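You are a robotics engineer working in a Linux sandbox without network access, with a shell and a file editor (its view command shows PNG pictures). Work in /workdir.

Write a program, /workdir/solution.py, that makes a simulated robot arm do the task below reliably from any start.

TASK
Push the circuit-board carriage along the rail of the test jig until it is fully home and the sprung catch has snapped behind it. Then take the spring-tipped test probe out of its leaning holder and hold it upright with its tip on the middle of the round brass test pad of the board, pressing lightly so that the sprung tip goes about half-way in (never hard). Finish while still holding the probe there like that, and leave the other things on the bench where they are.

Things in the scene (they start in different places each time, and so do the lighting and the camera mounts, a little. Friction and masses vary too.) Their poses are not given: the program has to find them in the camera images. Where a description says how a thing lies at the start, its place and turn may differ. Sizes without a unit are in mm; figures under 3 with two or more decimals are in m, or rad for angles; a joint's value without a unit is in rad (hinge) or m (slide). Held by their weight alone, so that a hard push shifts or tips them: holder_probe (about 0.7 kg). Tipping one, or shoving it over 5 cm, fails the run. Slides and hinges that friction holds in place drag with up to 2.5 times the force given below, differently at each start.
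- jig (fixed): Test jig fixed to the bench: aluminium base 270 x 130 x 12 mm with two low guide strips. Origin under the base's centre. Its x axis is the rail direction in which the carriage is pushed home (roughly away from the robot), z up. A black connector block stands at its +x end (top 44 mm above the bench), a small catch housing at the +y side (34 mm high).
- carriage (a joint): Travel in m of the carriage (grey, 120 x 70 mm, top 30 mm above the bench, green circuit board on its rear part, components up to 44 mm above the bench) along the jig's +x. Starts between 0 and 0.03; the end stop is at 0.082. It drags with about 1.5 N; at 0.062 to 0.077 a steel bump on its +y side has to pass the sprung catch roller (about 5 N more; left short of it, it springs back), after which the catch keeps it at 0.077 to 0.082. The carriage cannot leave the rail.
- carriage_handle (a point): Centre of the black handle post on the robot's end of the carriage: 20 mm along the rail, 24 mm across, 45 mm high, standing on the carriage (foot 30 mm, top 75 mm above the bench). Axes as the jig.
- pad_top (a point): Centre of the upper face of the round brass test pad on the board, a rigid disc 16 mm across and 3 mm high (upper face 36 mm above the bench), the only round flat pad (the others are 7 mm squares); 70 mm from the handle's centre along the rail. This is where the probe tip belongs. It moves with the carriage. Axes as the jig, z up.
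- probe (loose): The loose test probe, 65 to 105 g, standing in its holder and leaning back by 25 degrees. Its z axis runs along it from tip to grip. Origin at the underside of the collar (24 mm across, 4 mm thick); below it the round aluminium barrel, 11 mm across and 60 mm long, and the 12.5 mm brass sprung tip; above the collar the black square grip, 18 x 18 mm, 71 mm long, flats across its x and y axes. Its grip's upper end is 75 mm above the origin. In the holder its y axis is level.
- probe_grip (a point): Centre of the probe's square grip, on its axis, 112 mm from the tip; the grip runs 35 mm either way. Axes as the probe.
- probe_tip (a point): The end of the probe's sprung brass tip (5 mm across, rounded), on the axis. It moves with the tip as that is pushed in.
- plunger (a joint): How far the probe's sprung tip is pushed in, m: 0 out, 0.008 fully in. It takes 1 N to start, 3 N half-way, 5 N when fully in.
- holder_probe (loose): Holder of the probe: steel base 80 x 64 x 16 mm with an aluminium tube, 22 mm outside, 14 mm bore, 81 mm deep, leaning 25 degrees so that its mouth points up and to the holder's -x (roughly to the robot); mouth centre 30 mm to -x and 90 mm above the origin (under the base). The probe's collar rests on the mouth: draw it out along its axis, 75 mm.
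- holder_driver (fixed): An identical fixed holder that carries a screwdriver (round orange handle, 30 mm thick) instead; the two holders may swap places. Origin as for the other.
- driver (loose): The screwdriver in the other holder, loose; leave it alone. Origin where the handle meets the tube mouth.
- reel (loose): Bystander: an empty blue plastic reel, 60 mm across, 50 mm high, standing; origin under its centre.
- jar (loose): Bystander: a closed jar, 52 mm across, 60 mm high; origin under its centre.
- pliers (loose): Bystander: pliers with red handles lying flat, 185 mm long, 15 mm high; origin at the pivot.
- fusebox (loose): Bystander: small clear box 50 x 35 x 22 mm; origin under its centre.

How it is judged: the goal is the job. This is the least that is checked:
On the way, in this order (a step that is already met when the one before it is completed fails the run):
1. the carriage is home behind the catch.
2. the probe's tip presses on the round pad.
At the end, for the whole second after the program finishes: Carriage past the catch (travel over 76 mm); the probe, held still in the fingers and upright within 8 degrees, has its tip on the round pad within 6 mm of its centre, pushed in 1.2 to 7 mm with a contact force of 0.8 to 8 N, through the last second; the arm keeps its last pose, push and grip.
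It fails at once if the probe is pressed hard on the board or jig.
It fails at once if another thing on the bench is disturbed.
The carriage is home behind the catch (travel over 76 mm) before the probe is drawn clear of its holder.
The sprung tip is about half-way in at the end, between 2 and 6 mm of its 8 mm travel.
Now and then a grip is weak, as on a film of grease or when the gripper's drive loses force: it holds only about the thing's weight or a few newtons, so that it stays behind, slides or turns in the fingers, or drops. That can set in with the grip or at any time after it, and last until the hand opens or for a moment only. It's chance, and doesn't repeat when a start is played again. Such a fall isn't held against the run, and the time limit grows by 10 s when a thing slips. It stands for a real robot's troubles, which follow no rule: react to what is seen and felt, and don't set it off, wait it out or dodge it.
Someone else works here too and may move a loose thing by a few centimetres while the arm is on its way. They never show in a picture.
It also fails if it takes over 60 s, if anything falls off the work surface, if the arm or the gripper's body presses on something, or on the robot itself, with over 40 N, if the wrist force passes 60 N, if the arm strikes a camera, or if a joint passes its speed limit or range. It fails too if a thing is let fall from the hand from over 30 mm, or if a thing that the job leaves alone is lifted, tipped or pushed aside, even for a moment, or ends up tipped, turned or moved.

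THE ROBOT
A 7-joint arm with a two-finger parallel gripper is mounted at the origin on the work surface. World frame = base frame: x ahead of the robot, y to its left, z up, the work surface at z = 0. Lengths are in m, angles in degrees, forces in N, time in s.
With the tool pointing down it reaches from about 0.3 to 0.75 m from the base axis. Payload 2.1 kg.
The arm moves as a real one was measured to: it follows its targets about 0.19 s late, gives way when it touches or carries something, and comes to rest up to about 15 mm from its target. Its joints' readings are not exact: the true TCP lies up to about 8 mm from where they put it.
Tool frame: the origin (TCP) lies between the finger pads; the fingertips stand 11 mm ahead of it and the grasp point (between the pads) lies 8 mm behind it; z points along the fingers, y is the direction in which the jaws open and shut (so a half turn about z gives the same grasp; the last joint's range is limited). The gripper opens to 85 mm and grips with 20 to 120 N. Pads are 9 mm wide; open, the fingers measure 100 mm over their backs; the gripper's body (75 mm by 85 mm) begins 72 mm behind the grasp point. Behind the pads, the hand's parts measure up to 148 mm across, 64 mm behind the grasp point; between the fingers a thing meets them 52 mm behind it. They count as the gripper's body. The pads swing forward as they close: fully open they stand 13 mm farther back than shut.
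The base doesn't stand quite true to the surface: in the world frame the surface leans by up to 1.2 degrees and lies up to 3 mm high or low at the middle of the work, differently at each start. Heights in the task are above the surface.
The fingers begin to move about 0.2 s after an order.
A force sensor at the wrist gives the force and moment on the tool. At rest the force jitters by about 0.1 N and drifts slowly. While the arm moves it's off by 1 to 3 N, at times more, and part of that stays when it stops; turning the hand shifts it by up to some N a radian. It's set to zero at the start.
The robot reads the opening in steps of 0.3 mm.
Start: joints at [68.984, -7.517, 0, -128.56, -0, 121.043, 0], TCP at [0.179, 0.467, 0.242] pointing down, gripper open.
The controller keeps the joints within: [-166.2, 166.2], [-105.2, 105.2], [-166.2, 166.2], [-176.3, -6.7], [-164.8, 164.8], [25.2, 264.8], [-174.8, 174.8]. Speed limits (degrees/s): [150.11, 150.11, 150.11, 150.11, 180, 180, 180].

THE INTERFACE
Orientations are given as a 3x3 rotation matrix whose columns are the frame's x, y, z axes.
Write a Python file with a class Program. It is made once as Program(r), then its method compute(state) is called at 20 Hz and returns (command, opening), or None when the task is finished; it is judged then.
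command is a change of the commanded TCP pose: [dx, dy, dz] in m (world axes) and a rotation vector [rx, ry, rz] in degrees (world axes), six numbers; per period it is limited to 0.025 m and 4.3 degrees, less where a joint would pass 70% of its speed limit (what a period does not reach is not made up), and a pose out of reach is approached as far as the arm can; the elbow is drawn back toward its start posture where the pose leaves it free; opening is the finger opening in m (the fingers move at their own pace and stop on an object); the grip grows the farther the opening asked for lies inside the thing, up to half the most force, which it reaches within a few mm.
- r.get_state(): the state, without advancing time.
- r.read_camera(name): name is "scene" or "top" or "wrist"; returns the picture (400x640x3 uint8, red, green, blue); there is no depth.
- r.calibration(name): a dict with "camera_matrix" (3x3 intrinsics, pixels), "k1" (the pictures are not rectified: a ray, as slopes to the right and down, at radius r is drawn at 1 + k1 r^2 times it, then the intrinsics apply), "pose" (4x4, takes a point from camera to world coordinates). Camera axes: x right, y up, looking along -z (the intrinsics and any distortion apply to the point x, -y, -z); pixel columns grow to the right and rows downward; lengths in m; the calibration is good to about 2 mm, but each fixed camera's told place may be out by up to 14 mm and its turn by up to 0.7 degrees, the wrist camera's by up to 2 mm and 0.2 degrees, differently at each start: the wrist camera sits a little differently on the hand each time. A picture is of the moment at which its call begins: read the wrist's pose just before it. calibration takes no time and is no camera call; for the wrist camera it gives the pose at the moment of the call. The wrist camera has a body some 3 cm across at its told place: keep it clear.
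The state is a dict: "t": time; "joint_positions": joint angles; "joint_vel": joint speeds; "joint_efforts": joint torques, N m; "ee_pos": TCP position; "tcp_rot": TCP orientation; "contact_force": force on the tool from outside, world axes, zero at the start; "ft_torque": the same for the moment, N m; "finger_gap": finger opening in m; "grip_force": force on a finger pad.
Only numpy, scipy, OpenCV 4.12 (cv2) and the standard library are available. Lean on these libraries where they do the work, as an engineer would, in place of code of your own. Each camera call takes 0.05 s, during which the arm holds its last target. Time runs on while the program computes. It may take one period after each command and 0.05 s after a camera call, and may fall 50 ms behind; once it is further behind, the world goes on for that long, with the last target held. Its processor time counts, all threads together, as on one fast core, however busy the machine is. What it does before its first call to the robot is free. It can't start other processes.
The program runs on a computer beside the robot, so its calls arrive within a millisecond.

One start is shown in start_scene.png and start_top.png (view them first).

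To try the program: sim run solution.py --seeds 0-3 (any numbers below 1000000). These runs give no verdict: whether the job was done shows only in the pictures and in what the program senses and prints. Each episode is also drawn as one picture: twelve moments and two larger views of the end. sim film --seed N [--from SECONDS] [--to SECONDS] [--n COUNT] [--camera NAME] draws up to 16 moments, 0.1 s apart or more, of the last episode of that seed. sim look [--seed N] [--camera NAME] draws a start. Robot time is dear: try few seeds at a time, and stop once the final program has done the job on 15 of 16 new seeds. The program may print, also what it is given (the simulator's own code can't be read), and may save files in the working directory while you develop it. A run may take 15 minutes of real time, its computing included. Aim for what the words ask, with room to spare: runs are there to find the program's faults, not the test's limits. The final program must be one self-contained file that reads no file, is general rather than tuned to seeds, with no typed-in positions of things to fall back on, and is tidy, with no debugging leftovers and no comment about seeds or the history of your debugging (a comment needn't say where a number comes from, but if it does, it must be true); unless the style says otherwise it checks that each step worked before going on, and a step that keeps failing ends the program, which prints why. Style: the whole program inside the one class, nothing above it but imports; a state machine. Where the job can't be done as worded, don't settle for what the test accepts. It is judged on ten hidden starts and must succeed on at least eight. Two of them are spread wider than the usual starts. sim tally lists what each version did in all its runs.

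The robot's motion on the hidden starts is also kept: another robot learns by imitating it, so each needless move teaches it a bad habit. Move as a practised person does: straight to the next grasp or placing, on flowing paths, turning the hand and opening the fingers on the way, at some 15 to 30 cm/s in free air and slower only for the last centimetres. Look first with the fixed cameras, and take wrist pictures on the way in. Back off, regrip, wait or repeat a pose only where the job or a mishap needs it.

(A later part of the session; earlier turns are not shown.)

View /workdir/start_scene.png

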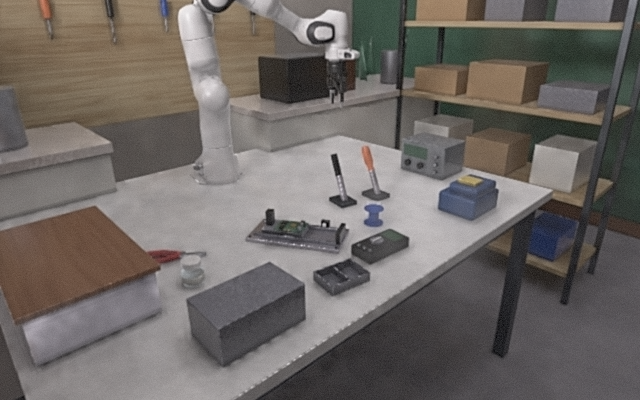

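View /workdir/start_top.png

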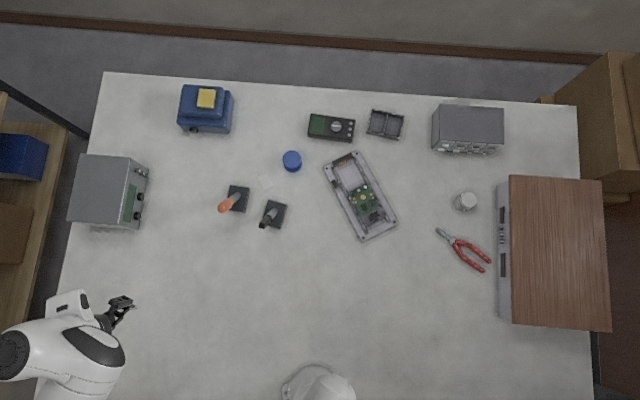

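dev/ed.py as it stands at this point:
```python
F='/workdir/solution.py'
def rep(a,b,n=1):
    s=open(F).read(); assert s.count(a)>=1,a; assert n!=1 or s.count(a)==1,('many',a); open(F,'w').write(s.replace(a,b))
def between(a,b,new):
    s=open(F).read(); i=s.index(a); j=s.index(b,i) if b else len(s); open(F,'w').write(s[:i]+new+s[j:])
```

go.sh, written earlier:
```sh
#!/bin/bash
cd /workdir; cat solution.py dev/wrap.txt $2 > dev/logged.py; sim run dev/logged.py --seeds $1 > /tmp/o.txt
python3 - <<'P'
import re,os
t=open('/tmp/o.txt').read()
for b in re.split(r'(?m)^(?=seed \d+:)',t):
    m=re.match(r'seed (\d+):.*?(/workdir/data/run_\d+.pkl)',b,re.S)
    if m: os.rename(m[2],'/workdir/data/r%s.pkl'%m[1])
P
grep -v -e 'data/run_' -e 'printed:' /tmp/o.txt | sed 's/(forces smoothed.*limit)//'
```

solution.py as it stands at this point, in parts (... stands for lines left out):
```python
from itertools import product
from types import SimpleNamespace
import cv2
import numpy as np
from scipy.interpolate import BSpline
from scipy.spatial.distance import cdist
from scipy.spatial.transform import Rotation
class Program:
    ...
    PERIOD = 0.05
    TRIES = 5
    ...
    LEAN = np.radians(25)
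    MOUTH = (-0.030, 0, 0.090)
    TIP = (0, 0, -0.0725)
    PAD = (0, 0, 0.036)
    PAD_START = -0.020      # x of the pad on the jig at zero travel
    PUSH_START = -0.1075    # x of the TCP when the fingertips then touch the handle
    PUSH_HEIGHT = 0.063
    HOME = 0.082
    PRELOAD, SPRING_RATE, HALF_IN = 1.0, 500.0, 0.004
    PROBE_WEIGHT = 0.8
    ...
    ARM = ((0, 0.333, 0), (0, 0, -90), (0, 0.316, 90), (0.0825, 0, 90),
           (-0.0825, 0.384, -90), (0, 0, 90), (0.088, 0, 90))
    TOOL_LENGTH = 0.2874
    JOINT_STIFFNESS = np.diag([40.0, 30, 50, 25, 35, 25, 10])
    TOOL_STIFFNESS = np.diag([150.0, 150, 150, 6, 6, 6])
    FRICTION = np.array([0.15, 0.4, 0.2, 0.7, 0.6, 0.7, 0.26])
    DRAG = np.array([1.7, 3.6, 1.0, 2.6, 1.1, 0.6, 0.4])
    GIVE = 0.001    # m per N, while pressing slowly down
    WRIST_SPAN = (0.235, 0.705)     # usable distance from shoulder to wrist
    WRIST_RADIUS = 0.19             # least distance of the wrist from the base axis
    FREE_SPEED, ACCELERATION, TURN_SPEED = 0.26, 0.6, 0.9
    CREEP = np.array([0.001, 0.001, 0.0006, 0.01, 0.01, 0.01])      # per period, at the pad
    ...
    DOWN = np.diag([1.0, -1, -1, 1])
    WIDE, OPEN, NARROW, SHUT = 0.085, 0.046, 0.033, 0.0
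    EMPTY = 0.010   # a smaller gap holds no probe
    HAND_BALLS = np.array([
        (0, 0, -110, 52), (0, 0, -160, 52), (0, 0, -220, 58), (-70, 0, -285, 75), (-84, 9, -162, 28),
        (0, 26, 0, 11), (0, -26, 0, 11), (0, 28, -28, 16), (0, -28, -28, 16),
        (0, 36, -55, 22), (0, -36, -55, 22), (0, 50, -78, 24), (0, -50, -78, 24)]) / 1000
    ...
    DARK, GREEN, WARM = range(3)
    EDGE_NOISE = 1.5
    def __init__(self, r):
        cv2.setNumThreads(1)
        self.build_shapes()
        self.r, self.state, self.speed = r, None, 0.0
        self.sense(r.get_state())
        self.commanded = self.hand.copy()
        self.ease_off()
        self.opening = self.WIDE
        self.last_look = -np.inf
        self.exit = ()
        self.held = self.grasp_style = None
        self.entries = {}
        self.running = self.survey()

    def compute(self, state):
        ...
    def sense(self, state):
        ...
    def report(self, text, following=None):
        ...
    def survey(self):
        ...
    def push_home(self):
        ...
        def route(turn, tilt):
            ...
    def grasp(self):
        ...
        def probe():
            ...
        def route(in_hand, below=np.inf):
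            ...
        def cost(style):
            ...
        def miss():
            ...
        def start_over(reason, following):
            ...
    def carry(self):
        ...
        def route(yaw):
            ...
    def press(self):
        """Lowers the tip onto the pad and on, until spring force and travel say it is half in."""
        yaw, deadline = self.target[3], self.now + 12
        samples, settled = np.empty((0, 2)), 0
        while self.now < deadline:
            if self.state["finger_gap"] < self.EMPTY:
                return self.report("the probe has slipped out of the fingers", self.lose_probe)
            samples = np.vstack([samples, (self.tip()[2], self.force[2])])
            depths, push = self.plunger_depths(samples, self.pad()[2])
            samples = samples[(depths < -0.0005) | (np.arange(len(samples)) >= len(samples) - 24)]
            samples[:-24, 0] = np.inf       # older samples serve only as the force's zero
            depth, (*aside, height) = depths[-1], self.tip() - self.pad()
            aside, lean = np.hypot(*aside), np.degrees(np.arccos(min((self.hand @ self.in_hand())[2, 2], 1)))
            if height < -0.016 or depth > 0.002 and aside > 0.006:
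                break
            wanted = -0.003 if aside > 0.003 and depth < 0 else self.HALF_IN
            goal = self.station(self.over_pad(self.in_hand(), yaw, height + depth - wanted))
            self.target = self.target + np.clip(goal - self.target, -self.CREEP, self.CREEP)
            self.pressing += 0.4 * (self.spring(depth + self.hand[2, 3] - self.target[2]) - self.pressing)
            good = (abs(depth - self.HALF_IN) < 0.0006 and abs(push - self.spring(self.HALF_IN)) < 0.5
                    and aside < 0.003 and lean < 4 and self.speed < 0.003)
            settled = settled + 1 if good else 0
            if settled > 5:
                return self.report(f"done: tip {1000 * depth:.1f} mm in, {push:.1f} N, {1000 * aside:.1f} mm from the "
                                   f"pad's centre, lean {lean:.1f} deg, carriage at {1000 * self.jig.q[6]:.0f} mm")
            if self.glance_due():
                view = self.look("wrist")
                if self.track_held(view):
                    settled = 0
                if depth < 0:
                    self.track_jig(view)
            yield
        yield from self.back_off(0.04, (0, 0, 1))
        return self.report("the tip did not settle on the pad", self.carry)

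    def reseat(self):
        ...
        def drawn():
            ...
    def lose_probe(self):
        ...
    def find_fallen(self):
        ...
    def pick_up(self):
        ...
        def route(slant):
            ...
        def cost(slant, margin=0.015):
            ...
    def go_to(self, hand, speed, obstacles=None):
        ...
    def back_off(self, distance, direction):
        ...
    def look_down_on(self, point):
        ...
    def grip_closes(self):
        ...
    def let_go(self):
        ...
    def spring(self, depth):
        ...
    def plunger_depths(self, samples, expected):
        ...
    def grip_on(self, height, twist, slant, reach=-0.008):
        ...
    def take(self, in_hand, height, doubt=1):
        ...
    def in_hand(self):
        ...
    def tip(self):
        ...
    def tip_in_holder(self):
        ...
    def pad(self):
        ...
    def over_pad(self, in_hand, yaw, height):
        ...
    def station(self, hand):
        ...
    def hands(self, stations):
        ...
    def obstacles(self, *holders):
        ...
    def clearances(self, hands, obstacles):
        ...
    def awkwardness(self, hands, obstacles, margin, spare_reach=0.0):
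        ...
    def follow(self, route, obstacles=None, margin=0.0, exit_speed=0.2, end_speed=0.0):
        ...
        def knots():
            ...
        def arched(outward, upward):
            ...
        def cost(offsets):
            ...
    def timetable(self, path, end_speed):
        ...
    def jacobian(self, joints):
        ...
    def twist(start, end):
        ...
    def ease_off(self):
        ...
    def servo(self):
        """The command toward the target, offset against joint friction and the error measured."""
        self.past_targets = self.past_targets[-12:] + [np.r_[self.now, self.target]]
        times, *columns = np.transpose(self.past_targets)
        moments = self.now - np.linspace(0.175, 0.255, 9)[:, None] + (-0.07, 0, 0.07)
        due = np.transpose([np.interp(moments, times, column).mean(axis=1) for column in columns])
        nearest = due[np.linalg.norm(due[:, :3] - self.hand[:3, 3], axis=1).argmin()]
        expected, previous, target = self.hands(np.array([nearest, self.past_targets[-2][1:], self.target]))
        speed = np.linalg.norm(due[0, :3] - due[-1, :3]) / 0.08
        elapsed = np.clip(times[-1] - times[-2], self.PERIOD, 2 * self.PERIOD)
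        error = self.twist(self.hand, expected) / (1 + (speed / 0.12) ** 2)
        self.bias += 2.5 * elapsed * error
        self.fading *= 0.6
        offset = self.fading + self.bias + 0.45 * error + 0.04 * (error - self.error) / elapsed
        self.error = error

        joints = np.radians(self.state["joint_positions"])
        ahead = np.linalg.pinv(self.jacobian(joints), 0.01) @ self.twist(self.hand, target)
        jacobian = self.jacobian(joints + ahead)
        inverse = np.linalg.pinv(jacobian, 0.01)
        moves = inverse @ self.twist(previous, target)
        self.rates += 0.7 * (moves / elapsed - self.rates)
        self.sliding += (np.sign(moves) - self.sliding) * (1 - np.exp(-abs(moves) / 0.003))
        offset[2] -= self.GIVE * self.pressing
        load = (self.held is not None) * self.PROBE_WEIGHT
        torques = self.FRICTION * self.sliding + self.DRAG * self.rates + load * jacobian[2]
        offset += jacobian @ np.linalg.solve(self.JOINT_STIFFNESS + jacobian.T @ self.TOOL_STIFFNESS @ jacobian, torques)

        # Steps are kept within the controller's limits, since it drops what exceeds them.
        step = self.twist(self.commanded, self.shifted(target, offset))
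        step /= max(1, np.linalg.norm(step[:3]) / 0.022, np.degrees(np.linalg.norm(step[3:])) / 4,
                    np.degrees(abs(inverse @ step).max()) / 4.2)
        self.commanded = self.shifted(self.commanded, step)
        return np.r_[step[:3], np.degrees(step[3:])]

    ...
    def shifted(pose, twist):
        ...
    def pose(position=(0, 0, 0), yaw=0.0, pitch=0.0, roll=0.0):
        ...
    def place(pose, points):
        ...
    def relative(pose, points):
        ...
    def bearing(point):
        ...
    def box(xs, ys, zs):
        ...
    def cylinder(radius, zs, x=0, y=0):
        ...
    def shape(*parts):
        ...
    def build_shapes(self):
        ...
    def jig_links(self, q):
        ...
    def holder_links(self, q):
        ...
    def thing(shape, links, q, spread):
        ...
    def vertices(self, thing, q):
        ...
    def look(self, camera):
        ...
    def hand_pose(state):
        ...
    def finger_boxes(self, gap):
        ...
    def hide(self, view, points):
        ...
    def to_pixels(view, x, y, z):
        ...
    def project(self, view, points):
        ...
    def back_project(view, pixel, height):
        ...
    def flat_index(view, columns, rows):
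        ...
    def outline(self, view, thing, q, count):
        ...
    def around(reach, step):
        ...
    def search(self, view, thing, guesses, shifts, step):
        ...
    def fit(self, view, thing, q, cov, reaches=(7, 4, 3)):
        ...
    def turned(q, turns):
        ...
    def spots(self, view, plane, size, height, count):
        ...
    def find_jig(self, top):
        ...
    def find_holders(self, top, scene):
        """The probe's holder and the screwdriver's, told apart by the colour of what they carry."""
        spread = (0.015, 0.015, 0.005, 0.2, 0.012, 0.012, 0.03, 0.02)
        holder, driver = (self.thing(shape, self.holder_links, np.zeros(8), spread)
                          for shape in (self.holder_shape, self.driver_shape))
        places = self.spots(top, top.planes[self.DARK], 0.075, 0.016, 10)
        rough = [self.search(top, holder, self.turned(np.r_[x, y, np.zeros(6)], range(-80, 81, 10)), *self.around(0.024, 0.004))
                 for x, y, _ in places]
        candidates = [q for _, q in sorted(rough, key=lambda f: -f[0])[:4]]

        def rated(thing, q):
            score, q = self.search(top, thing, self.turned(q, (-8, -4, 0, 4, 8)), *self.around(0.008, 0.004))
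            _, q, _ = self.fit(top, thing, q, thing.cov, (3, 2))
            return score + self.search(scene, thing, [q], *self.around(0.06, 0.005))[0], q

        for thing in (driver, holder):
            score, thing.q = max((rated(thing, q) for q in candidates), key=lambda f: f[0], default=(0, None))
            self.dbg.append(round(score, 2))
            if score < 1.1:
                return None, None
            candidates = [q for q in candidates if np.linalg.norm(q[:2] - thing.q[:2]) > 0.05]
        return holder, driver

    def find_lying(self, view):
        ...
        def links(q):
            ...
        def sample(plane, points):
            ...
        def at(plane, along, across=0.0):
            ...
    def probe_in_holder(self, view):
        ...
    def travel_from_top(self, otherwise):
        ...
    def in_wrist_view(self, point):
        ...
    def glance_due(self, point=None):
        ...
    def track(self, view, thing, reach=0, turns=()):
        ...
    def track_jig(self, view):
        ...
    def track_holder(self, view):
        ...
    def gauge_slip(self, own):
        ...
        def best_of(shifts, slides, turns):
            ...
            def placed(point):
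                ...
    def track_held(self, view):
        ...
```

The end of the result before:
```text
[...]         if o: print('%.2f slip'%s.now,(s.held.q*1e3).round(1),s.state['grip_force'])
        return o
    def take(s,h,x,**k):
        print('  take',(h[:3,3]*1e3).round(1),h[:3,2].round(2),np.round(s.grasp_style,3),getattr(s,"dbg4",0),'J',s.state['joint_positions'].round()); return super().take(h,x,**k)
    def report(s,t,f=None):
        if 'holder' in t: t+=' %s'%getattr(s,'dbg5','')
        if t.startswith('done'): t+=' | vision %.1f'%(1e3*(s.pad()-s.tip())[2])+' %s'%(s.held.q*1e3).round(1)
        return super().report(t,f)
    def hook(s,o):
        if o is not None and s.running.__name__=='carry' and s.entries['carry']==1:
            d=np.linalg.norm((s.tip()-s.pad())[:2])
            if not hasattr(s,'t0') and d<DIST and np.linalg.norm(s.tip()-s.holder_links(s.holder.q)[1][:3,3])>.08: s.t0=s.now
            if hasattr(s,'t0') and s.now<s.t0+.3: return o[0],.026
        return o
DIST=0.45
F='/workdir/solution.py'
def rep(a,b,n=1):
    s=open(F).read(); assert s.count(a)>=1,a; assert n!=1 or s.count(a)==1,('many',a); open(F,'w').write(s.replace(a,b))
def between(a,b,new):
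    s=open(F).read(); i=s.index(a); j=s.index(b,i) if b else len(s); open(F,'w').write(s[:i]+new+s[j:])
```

```bash
cd /workdir && diff -q solution.py dev/sol_before_clean.py; cd dev && python3 - <<'E'
from ed import *
import re
rep('''            if height < -0.016 or depth > 0.002 and aside > 0.006:
                break
            wanted = -0.003 if aside > 0.003 and depth < 0 else self.HALF_IN
            goal = self.station(self.over_pad(self.in_hand(), yaw, height + depth - wanted))
            self.target = self.target + np.clip(goal - self.target, -self.CREEP, self.CREEP)
''','''            if height < -0.016 or depth > 0.002 and (aside > 0.006 or lean > 5):
                break
            wanted = -0.003 if depth < 0 and (aside > 0.003 or lean > 4) else self.HALF_IN
            if depth < 0:       # with the tip pinned, turning the hand would only strain the grip
                goal = self.over_pad(self.in_hand(), yaw, 0)
            goal[:3, 3] += self.pad() + (0, 0, height + depth - wanted) - self.place(goal @ self.in_hand(), self.TIP)
            self.target = self.target + np.clip(self.station(goal) - self.target, -self.CREEP, self.CREEP)
''')
rep('''        samples, settled = np.empty((0, 2)), 0
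''','''        goal, samples, settled = self.over_pad(self.in_hand(), yaw, 0), np.empty((0, 2)), 0
''')
rep("and aside < 0.003 and lean < 4 and self.speed","and aside < 0.003 and lean <= 5 and self.speed")
rep('''        self.held = self.grasp_style = None
''','''        self.jig = self.jig_from_top = self.holder = self.driver = None
        self.held = self.grasp_style = self.fallen = self.fell_at = None
''')
rep('''        rough = [self.search(top, holder, self.turned(np.r_[x, y, np.zeros(6)], range(-80, 81, 10)), *self.around(0.024, 0.004))
                 for x, y, _ in places]
''','''        rough = [self.search(top, holder, self.turned(np.r_[x, y, np.zeros(6)], range(-80, 81, 10)),
                             *self.around(0.024, 0.004)) for x, y, _ in places]
''')
rep('''        offset += jacobian @ np.linalg.solve(self.JOINT_STIFFNESS + jacobian.T @ self.TOOL_STIFFNESS @ jacobian, torques)
''','''        stiffness = self.JOINT_STIFFNESS + jacobian.T @ self.TOOL_STIFFNESS @ jacobian
        offset += jacobian @ np.linalg.solve(stiffness, torques)
''')
s=open(F).read(); s=re.sub(r'(?m)^ *self\.dbg.*\n','',s); open(F,'w').write(s)
E
cd ..; grep -n dbg solution.py; awk 'length>120{print FILENAME": "FNR}' solution.py; python3 -m pyflakes solution.py 2>&1 | head
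python3 - <<'E'
import re
s=open('/workdir/solution.py').read()
names=set(re.findall(r'def (\w+)',s))|set(re.findall(r'\b([A-Z][A-Z_]{2,})\b',s))|set(re.findall(r'self\.(\w+)',s))
print([n for n in names if len(re.findall(r'\b'+n+r'\b',s))<2])
E
dev/go.sh 24 dev/h1.txt
```

```text
['compute', 'TCP', 'INTER_LINEAR', 'MORPH_TOPHAT', '__init__']
seed 24: ran (32.91 s, 0.61 s of it while the program computed)
  peaks : {'wrist_N': 34.64, 'joint_speed': 0.64}
      5.8 s: the carriage is at its end stop
      take [ 0.  0. 23.] [ 0.  0. -1.] [0.031 0.    0.   ] 0 J [  44.   -4.   -8. -160.   34.  181.  -35.]
      9.9 s: the probe is gripped
     12.3 s: the probe has slipped out of the fingers
      take [-37.9   0.   14.6] [ 0.96  0.   -0.28] [0.031 0.    0.   ] 0 J [  18.    5.   -5. -157.  113.  176.   58.]
     19.0 s: the probe is picked up
    23.56 slip [-1.  -0.6 -0.7  0.8  8.7 10.7] 59.113961918628775
     26.4 s: the tip did not settle on the pad
     31.6 s: done: tip 4.0 mm in, 2.7 N, 0.4 mm from the pad's centre, lean 0.2 deg, carriage at 81 mm | vision 6.8 [-0.6 -0.5  0.1  0.7  7.7 12.1]
seed 24 drawn, picture: /workdir/pics/film_58_24.png
1 run
```

View /workdir/pics/film_58_24.png

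```bash
cd /workdir/dev && cat show.py | head -30; python3 show.py 24 l 17 32 3
```

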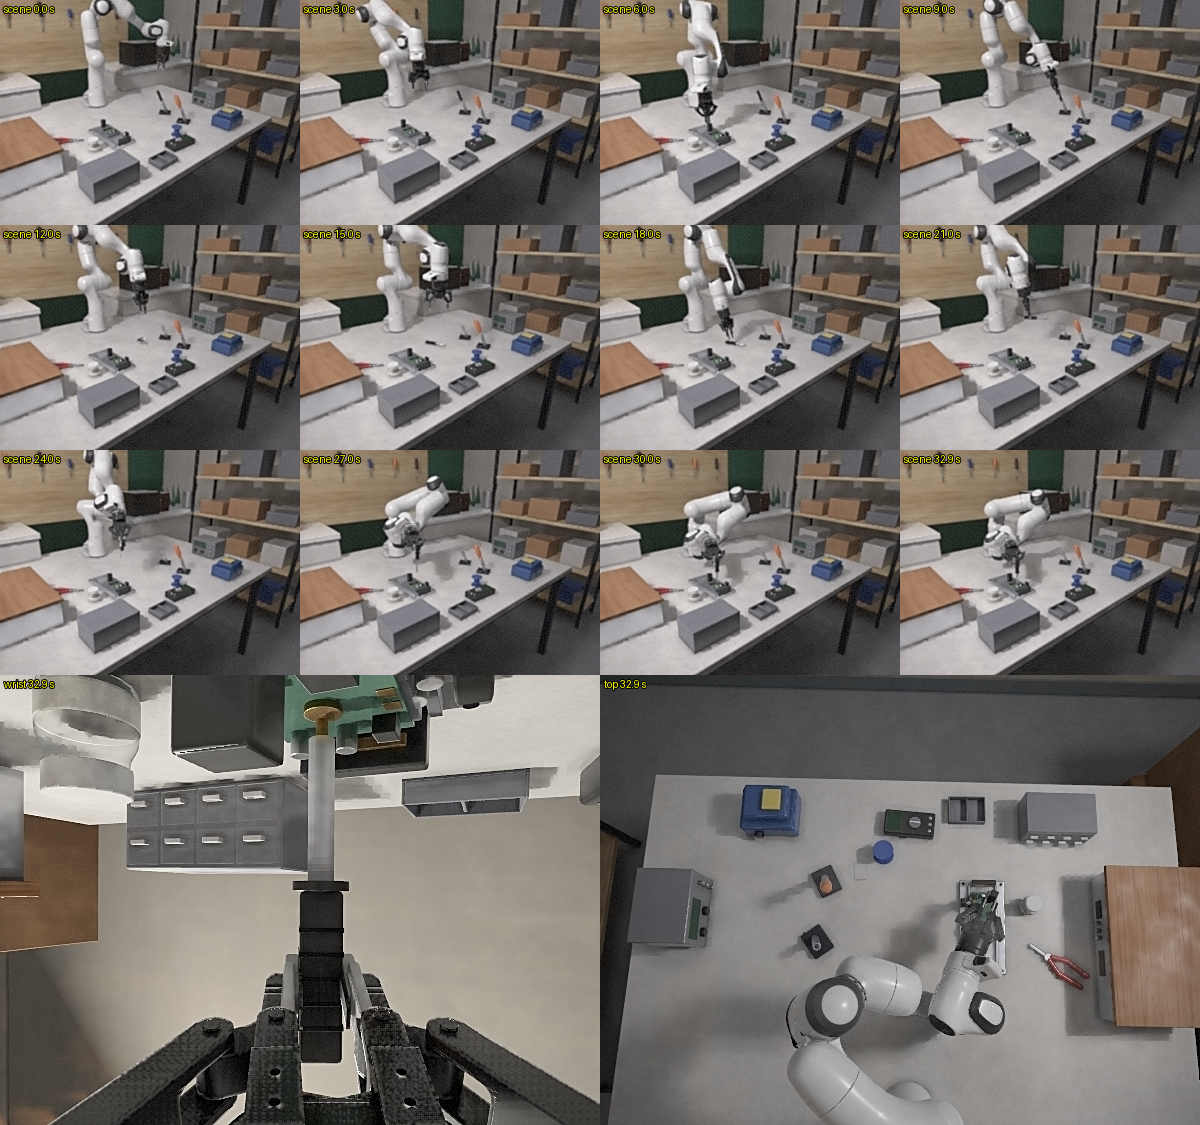

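```text
import sys
from lib import *
s=sys.argv[1];log,ims=pickle.load(open('../data/r%s.pkl'%s,'rb'));mode=sys.argv[2];a,b=map(float,sys.argv[3:5]);n=int(sys.argv[5]) if len(sys.argv)>5 else 1
f=lambda x,k=1e3:' '.join('%6.1f'%(v*k) for v in x)
if 'l' in mode:
  for l in [l for l in log if a<=l['st']['t']<=b][::n]:
    st=l['st'];d=l['dbg'];print('%5.2f'%st['t'],l['state'][:5],f(st['ee_pos']),'|',f(l['target'][:3]-st['ee_pos']),'|',f(l['bias'][:3]),'|F',f(st['contact_force'],1),'g%.1f %.0f'%(st['finger_gap']*1e3,st['grip_force']),'c%.0f'%(l['cpu']*1e3),*(['d%.1f p%.1f'%(d[0]*1e3,d[1]),f(d[2])] if type(d)==tuple else []))
I=[i for i in ims if a<=i['st']['t']<=b and i['n']=='wrist']
if 'f' in mode:
  for i in I:
    if 'held' in i: print('      held',i['held'])
    for name,sh,q,_,L in i['fits']: print('%5.2f'%i['st']['t'],name[:5],'%.2f'%sh,f(q),'|',f(L[-1][:3,3]))
if 'i' in mode:
  o=[]
  for i in I[::n]:
    z=2 if 'z' in mode else 1
    im=cv2.resize(i['im'],None,fx=z,fy=z,interpolation=cv2.INTER_CUBIC)
    for name,sh,q,P,_ in {x[0]:x for x in i['fits']}.values():
        for p in P:
          if 'r' not in mode: cv2.polylines(im,[cv2.convexHull((((p+.5)*z-.5)*16).astype(np.int32))],True,(0,255,255) if sh>.6 else (255,0,0),1,cv2.LINE_AA,4)
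    if z==2: im=im[160:680,440:920].copy()
    cv2.putText(im,'%.2f'%i['st']['t'],(5,20),0,.7,(255,255,0),2);o.append(im)
  save('/tmp/a.png',tile(o,4 if z==2 else 3))
17.01 pick_  386.0   18.9  150.2 |   -7.1    0.5  -22.4 |   -0.1   -1.0    2.7 |F    0.1   -1.6    0.5 g85.0 0 c1
17.21 pick_  377.6   18.8  130.9 |   -0.7    1.3  -35.6 |    0.2   -1.0    2.5 |F   -0.1   -0.1   -0.9 g71.7 0 c1
17.41 pick_  375.2   23.5  106.3 |    2.1   -2.9  -35.6 |    0.8   -1.3    2.4 |F   -1.4    0.5   -1.1 g41.5 0 c3
17.56 pick_  376.0   25.1   85.8 |    1.8   -4.0  -29.5 |    1.1   -2.5    2.2 |F    0.5    0.6    0.3 g32.9 0 c17
17.76 pick_  378.3   22.9   65.0 |   -0.2   -1.1  -22.9 |    1.0   -3.1    1.8 |F    0.4   -0.1   -0.7 g32.9 0 c0
17.96 pick_  379.8   21.7   52.9 |   -1.5    0.5  -21.0 |    0.4   -3.3    0.0 |F    1.1   -0.2   -0.2 g32.9 0 c3
18.16 pick_  378.8   21.1   42.6 |   -0.4    1.4  -18.5 |   -0.1   -3.1   -3.0 |F   -0.4    0.4    0.4 g32.9 0 c2
18.31 pick_  377.6   19.9   33.6 |    0.9    2.7  -14.5 |    0.0   -2.3   -5.1 |F    0.5   -0.3   -0.7 g32.9 0 c2
18.46 pick_  376.2   22.3   21.7 |    2.3    0.3   -7.1 |    0.6   -2.0   -5.6 |F   -0.5    0.4   -0.4 g32.9 0 c1
18.61 pick_  377.4   21.1   12.1 |    0.0    0.0    2.0 |    0.0    0.0   -0.0 |F  -29.5    5.3   57.7 g33.2 31 c0
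18.76 pick_  377.5   22.3   12.9 |   -0.1   -1.3    1.2 |    0.0   -0.4   -0.1 |F   -4.2   -0.1    6.7 g32.9 3 c0
18.91 pick_  378.3   22.2   14.0 |   -0.9   -1.1    0.2 |   -0.1   -0.8   -0.1 |F    0.1    0.2    1.3 g19.6 0 c0
19.11 carry  378.1   20.3   14.3 |   -0.7    0.8    6.7 |   -0.5   -0.7   -0.2 |F    0.1    1.3    1.8 g15.3 60 c4
19.26 carry  377.5   18.8   15.0 |   -0.1    2.3   22.0 |   -0.5    0.3   -0.0 |F    1.0    0.2   -1.5 g15.3 59 c37
19.46 carry  375.5   15.5   27.5 |    1.9    5.5   31.5 |   -0.1    1.6    0.4 |F    0.5    0.7   -0.5 g15.3 59 c0
19.66 carry  376.4   18.6   46.7 |    1.0    2.4   34.3 |    0.2    2.6    1.4 |F    1.2    0.5   -0.8 g15.3 59 c0
19.86 carry  376.6   21.0   63.2 |    0.8    0.0   39.8 |    0.5    2.8    3.6 |F   -1.1    0.9   -0.2 g15.3 59 c4
20.01 carry  377.5   24.7   77.1 |   -0.1   -3.7   42.4 |    0.4    1.8    6.7 |F   -0.1   -1.0   -2.5 g15.3 59 c41
20.21 carry  385.3   29.7  116.2 |   -7.5   -9.2   25.4 |   -0.9   -0.1    7.2 |F    0.6    0.8    0.7 g15.3 59 c0
20.41 carry  383.0   24.1  150.3 |   -2.7   -6.6   12.6 |   -2.7   -1.6    5.8 |F    0.0   -1.2    1.0 g15.3 59 c1
20.61 carry  376.4   21.3  166.4 |    7.0   -7.6    8.2 |   -2.2   -2.5    4.5 |F   -1.3   -0.2   -1.0 g15.3 59 c2
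20.76 carry  380.0   17.3  177.5 |    5.7   -6.4    2.4 |   -1.0   -3.6    2.6 |F    0.6   -0.4   -0.1 g15.3 59 c28
20.96 carry  384.3    9.1  184.1 |    4.3   -1.9    0.4 |   -0.4   -3.5    1.1 |F    0.1   -1.4   -0.6 g15.3 59 c0
21.16 carry  387.6    4.1  185.5 |    3.9   -0.6    2.0 |    0.4   -2.1    0.4 |F    1.0   -0.4   -0.8 g15.3 59 c0
21.36 carry  391.5    2.1  187.6 |    3.0   -2.2    1.7 |    0.5   -1.4    0.3 |F    1.3   -0.6   -0.6 g15.3 59 c1
21.51 carry  394.2    0.0  189.1 |    2.4   -2.9    1.0 |    0.4   -1.0    0.3 |F    0.7   -0.0   -0.1 g15.3 59 c34
21.71 carry  396.9   -3.6  190.2 |    3.1   -3.4    0.9 |    0.4   -0.7    0.3 |F   -0.0   -0.3   -1.3 g15.3 59 c3
21.91 carry  400.0   -7.5  190.9 |    4.1   -4.5    1.4 |    0.5   -0.5    0.4 |F   -0.1   -0.1   -1.0 g15.3 59 c3
22.11 carry  403.6  -12.7  191.8 |    5.6   -5.7    2.2 |    0.6   -0.3    0.5 |F    0.4   -0.6   -1.0 g15.3 59 c2
22.26 carry  407.3  -16.4  192.5 |    6.5   -7.8    2.9 |    0.6   -0.2    1.0 |F   -0.1    0.5   -2.0 g15.3 59 c34
22.46 carry  413.4  -23.7  192.7 |    8.1  -10.1    5.0 |    0.5   -0.1    1.6 |F    1.2    0.7   -2.2 g15.3 59 c0
22.66 carry  420.6  -33.3  194.9 |   11.0  -12.9    6.0 |    0.4    0.1    2.7 |F    0.8    1.3   -1.2 g15.3 59 c4
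22.86 carry  431.4  -44.8  199.7 |   13.5  -17.9    5.3 |    0.4    0.1    3.2 |F    0.2   -0.1    0.5 g15.3 59 c3
23.01 carry  438.4  -53.8  202.0 |   19.1  -24.7    6.9 |    0.2   -0.0    3.4 |F   -0.7    2.1    1.4 g15.3 59 c40
23.21 carry  451.8  -73.6  205.2 |   24.8  -28.9    9.9 |    0.2    0.0    3.7 |F   -0.0    1.1   -0.0 g15.3 59 c1
23.41 carry  465.2  -95.5  210.8 |   31.3  -31.8   10.6 |    0.6    0.3    4.0 |F   -0.7   -1.3   -1.2 g15.3 59 c3
23.66 carry  472.5 -111.4  212.4 |   44.4  -41.3   15.5 |    4.4   -1.6    5.5 |F    0.3   -0.6   -0.6 g15.3 59 c3
23.86 carry  478.9 -115.0  215.8 |   60.1  -65.5   19.4 |   11.0   -7.2    7.8 |F    0.7    0.8   -0.4 g15.3 59 c2
24.01 carry  485.1 -119.1  218.7 |   69.4  -81.2   17.4 |   17.5  -14.1    9.7 |F    0.5    0.3   -1.1 g15.3 59 c43
24.21 carry  496.5 -125.9  220.9 |   63.3  -81.7   -5.0 |   24.5  -23.0   11.9 |F   -0.1   -0.1   -1.6 g15.3 59 c0
24.41 carry  510.2 -135.1  222.6 |   49.0  -72.8  -28.7 |   37.8  -42.0   13.7 |F    0.7   -0.2   -0.1 g15.3 59 c3
24.61 carry  519.5 -146.5  219.9 |   39.3  -61.4  -40.3 |   49.2  -59.4   10.2 |F   -0.2    0.6   -0.1 g15.3 59 c1
24.76 carry  522.8 -155.3  215.7 |   35.9  -52.7  -43.2 |   62.6  -79.2   -0.2 |F   -0.2   -0.6   -0.4 g15.3 59 c38
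24.96 carry  535.0 -170.6  218.6 |   23.2  -37.2  -52.5 |   71.2  -92.7  -13.1 |F   -0.9    1.1   -0.9 g15.3 59 c2
25.16 press  554.2 -197.2  220.3 |    4.1  -10.7  -56.8 |   76.0 -101.9  -37.7 |F    0.3    0.8    0.7 g15.3 59 c4
25.36 press  572.4 -222.7  196.5 |  -14.1   14.8  -31.3 |   72.0  -98.2  -57.0 |F    1.7    0.5   -1.4 g15.3 59 c2
25.51 press  580.3 -235.5  160.2 |  -22.0   27.7    4.5 |   61.7  -85.3  -56.0 |F    0.6   -1.8    1.0 g15.3 59 c39
25.71 press  573.3 -235.9  124.4 |    1.5   -0.7    1.3 |    0.2   -0.1   -0.2 |F   -0.2   -0.5   -0.9 g15.3 59 c2
25.86 press  571.0 -230.9  131.3 |    3.8   -5.7   10.1 |    1.3   -1.6   -2.1 |F    1.6   -5.8   -2.2 g15.3 59 c2
26.01 press  567.1 -219.9  148.7 |    7.7  -16.8    9.8 |    2.9   -4.2   -4.1 |F    1.8   -0.7   -0.4 g15.3 59 c0
26.16 press  557.9 -193.1  168.7 |   16.9  -43.5   -6.0 |    5.5  -11.3   -6.7 |F   -1.1    2.0    1.2 g15.3 59 c2
26.31 press  547.6 -193.1  170.0 |   27.3  -43.6   -7.4 |   13.2  -25.5   -9.7 |F   -0.9    0.5   -0.1 g15.3 59 c1
26.51 carry  551.2 -219.5  168.9 |   21.2  -13.0    4.7 |   26.1  -38.3  -13.6 |F   -0.9    0.6   -1.4 g15.3 59 c2
26.71 carry  556.0 -226.8  164.9 |    9.5    6.5   40.8 |   33.0  -41.4  -12.1 |F    0.2    0.5   -0.9 g15.3 59 c2
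26.86 carry  560.9 -217.6  182.0 |    0.1    4.9   44.0 |   35.0  -43.0  -11.1 |F    1.1    0.6   -3.1 g15.3 59 c31
27.06 carry  561.3 -204.5  224.1 |   -2.6   -4.0    7.4 |   35.2  -44.3  -10.7 |F   -0.2    1.1   -0.2 g15.3 59 c0
27.26 carry  555.8 -199.2  235.8 |    2.5   -8.7  -25.5 |   35.8  -48.7  -12.8 |F    0.3    1.1    1.2 g15.3 59 c1
27.46 carry  555.2 -202.2  213.0 |    3.1   -5.7  -23.3 |   36.9  -50.7  -13.0 |F   -0.7    1.1   -2.2 g15.3 59 c1
27.61 carry  555.3 -204.9  195.5 |    3.0   -3.0  -16.0 |   37.7  -51.7  -13.1 |F   -0.7    0.6   -0.4 g15.3 59 c31
27.81 carry  556.1 -205.6  178.3 |    2.2   -2.2   -7.8 |   38.4  -52.3  -12.9 |F    0.0    0.3   -0.1 g15.3 59 c2
28.01 carry  557.2 -205.7  168.8 |    1.1   -2.2   -3.7 |   39.0  -53.3  -12.3 |F    0.2    0.3   -0.8 g15.3 59 c1
28.21 press  557.6 -206.6  164.1 |    0.7   -1.3   -2.0 |   39.4  -54.1  -11.9 |F    0.5    0.4   -1.1 g15.3 59 c3
28.36 press  557.8 -207.3  162.0 |    0.5   -0.6   -1.7 |   39.7  -54.4  -11.5 |F    0.1    0.4   -0.7 g15.3 59 c38
28.56 press  558.1 -208.0  159.9 |    0.2    0.1   -1.3 |   39.8  -54.4  -11.3 |F    0.3    0.5   -1.0 g15.3 59 c0
28.76 press  558.2 -208.9  158.2 |    0.1    1.1   -1.4 |   39.8  -54.0  -11.2 |F   -0.3    0.4   -1.2 g15.3 59 c0
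28.96 press  558.3 -209.5  156.2 |    0.0    1.7   -1.2 |   39.9  -53.3  -11.0 |F    0.3    0.2   -0.7 g15.3 59 c2
29.11 press  558.3 -209.7  154.7 |   -0.0    1.8   -1.6 |   39.8  -52.4  -10.8 |F    0.2    0.5   -0.9 g15.3 59 c35
29.31 press  558.5 -208.6  153.1 |   -0.2    0.7   -1.7 |   39.8  -52.1  -10.7 |F    0.2    0.4   -1.0 g15.3 59 c0
29.51 press  558.4 -208.0  151.2 |   -0.1    0.1   -1.7 |   39.7  -52.0  -10.7 |F    0.0    0.5   -0.8 g15.3 59 c1
29.71 press  558.3 -208.1  149.4 |    0.0    0.2   -1.6 |   39.7  -51.9  -10.7 |F   -0.1    0.6   -1.2 g15.3 59 c0
29.86 press  558.3 -208.0  147.9 |   -0.0    0.2   -2.0 |   39.7  -51.8  -10.7 |F    0.1    0.6   -1.2 g15.3 59 c33
30.06 press  558.3 -207.8  146.0 |   -0.0   -0.0   -1.8 |   39.7  -51.8  -10.7 |F    0.2    0.3   -0.8 g15.3 59 c0
30.26 press  558.3 -207.8  143.3 |    0.0   -0.0   -1.0 |   39.7  -51.8  -10.5 |F    0.1    0.5   -0.4 g15.3 59 c1
30.46 press  558.6 -208.1  142.6 |   -0.3    0.3   -2.0 |   39.6  -51.7  -10.4 |F   -0.3    0.3    0.4 g15.3 59 c1
30.61 press  558.6 -208.1  141.7 |   -0.3    0.3   -2.3 |   39.5  -51.6  -10.5 |F   -0.1    0.8    0.5 g15.3 59 c28
30.81 press  558.7 -208.2  140.7 |   -0.4    0.3   -1.3 |   39.3  -51.5  -10.8 |F   -0.5    0.4    1.3 g15.3 59 c3
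31.01 press  558.4 -208.1  139.8 |   -0.1    0.2   -0.8 |   39.3  -51.3  -11.1 |F    0.3   -0.1    1.6 g15.3 59 c3
31.21 press  558.3 -207.9  139.3 |    0.0    0.1   -0.4 |   39.2  -51.3  -11.1 |F    0.3   -0.0    1.6 g15.3 59 c2
31.36 press  558.2 -207.9  139.2 |    0.1    0.0   -0.2 |   39.3  -51.3  -11.2 |F    0.3   -0.0    1.8 g15.3 59 c29
31.56 press  558.2 -207.7  139.0 |    0.1   -0.1    0.0 |   39.3  -51.3  -11.2 |F    0.3   -0.2    1.9 g15.3 59 c0
```

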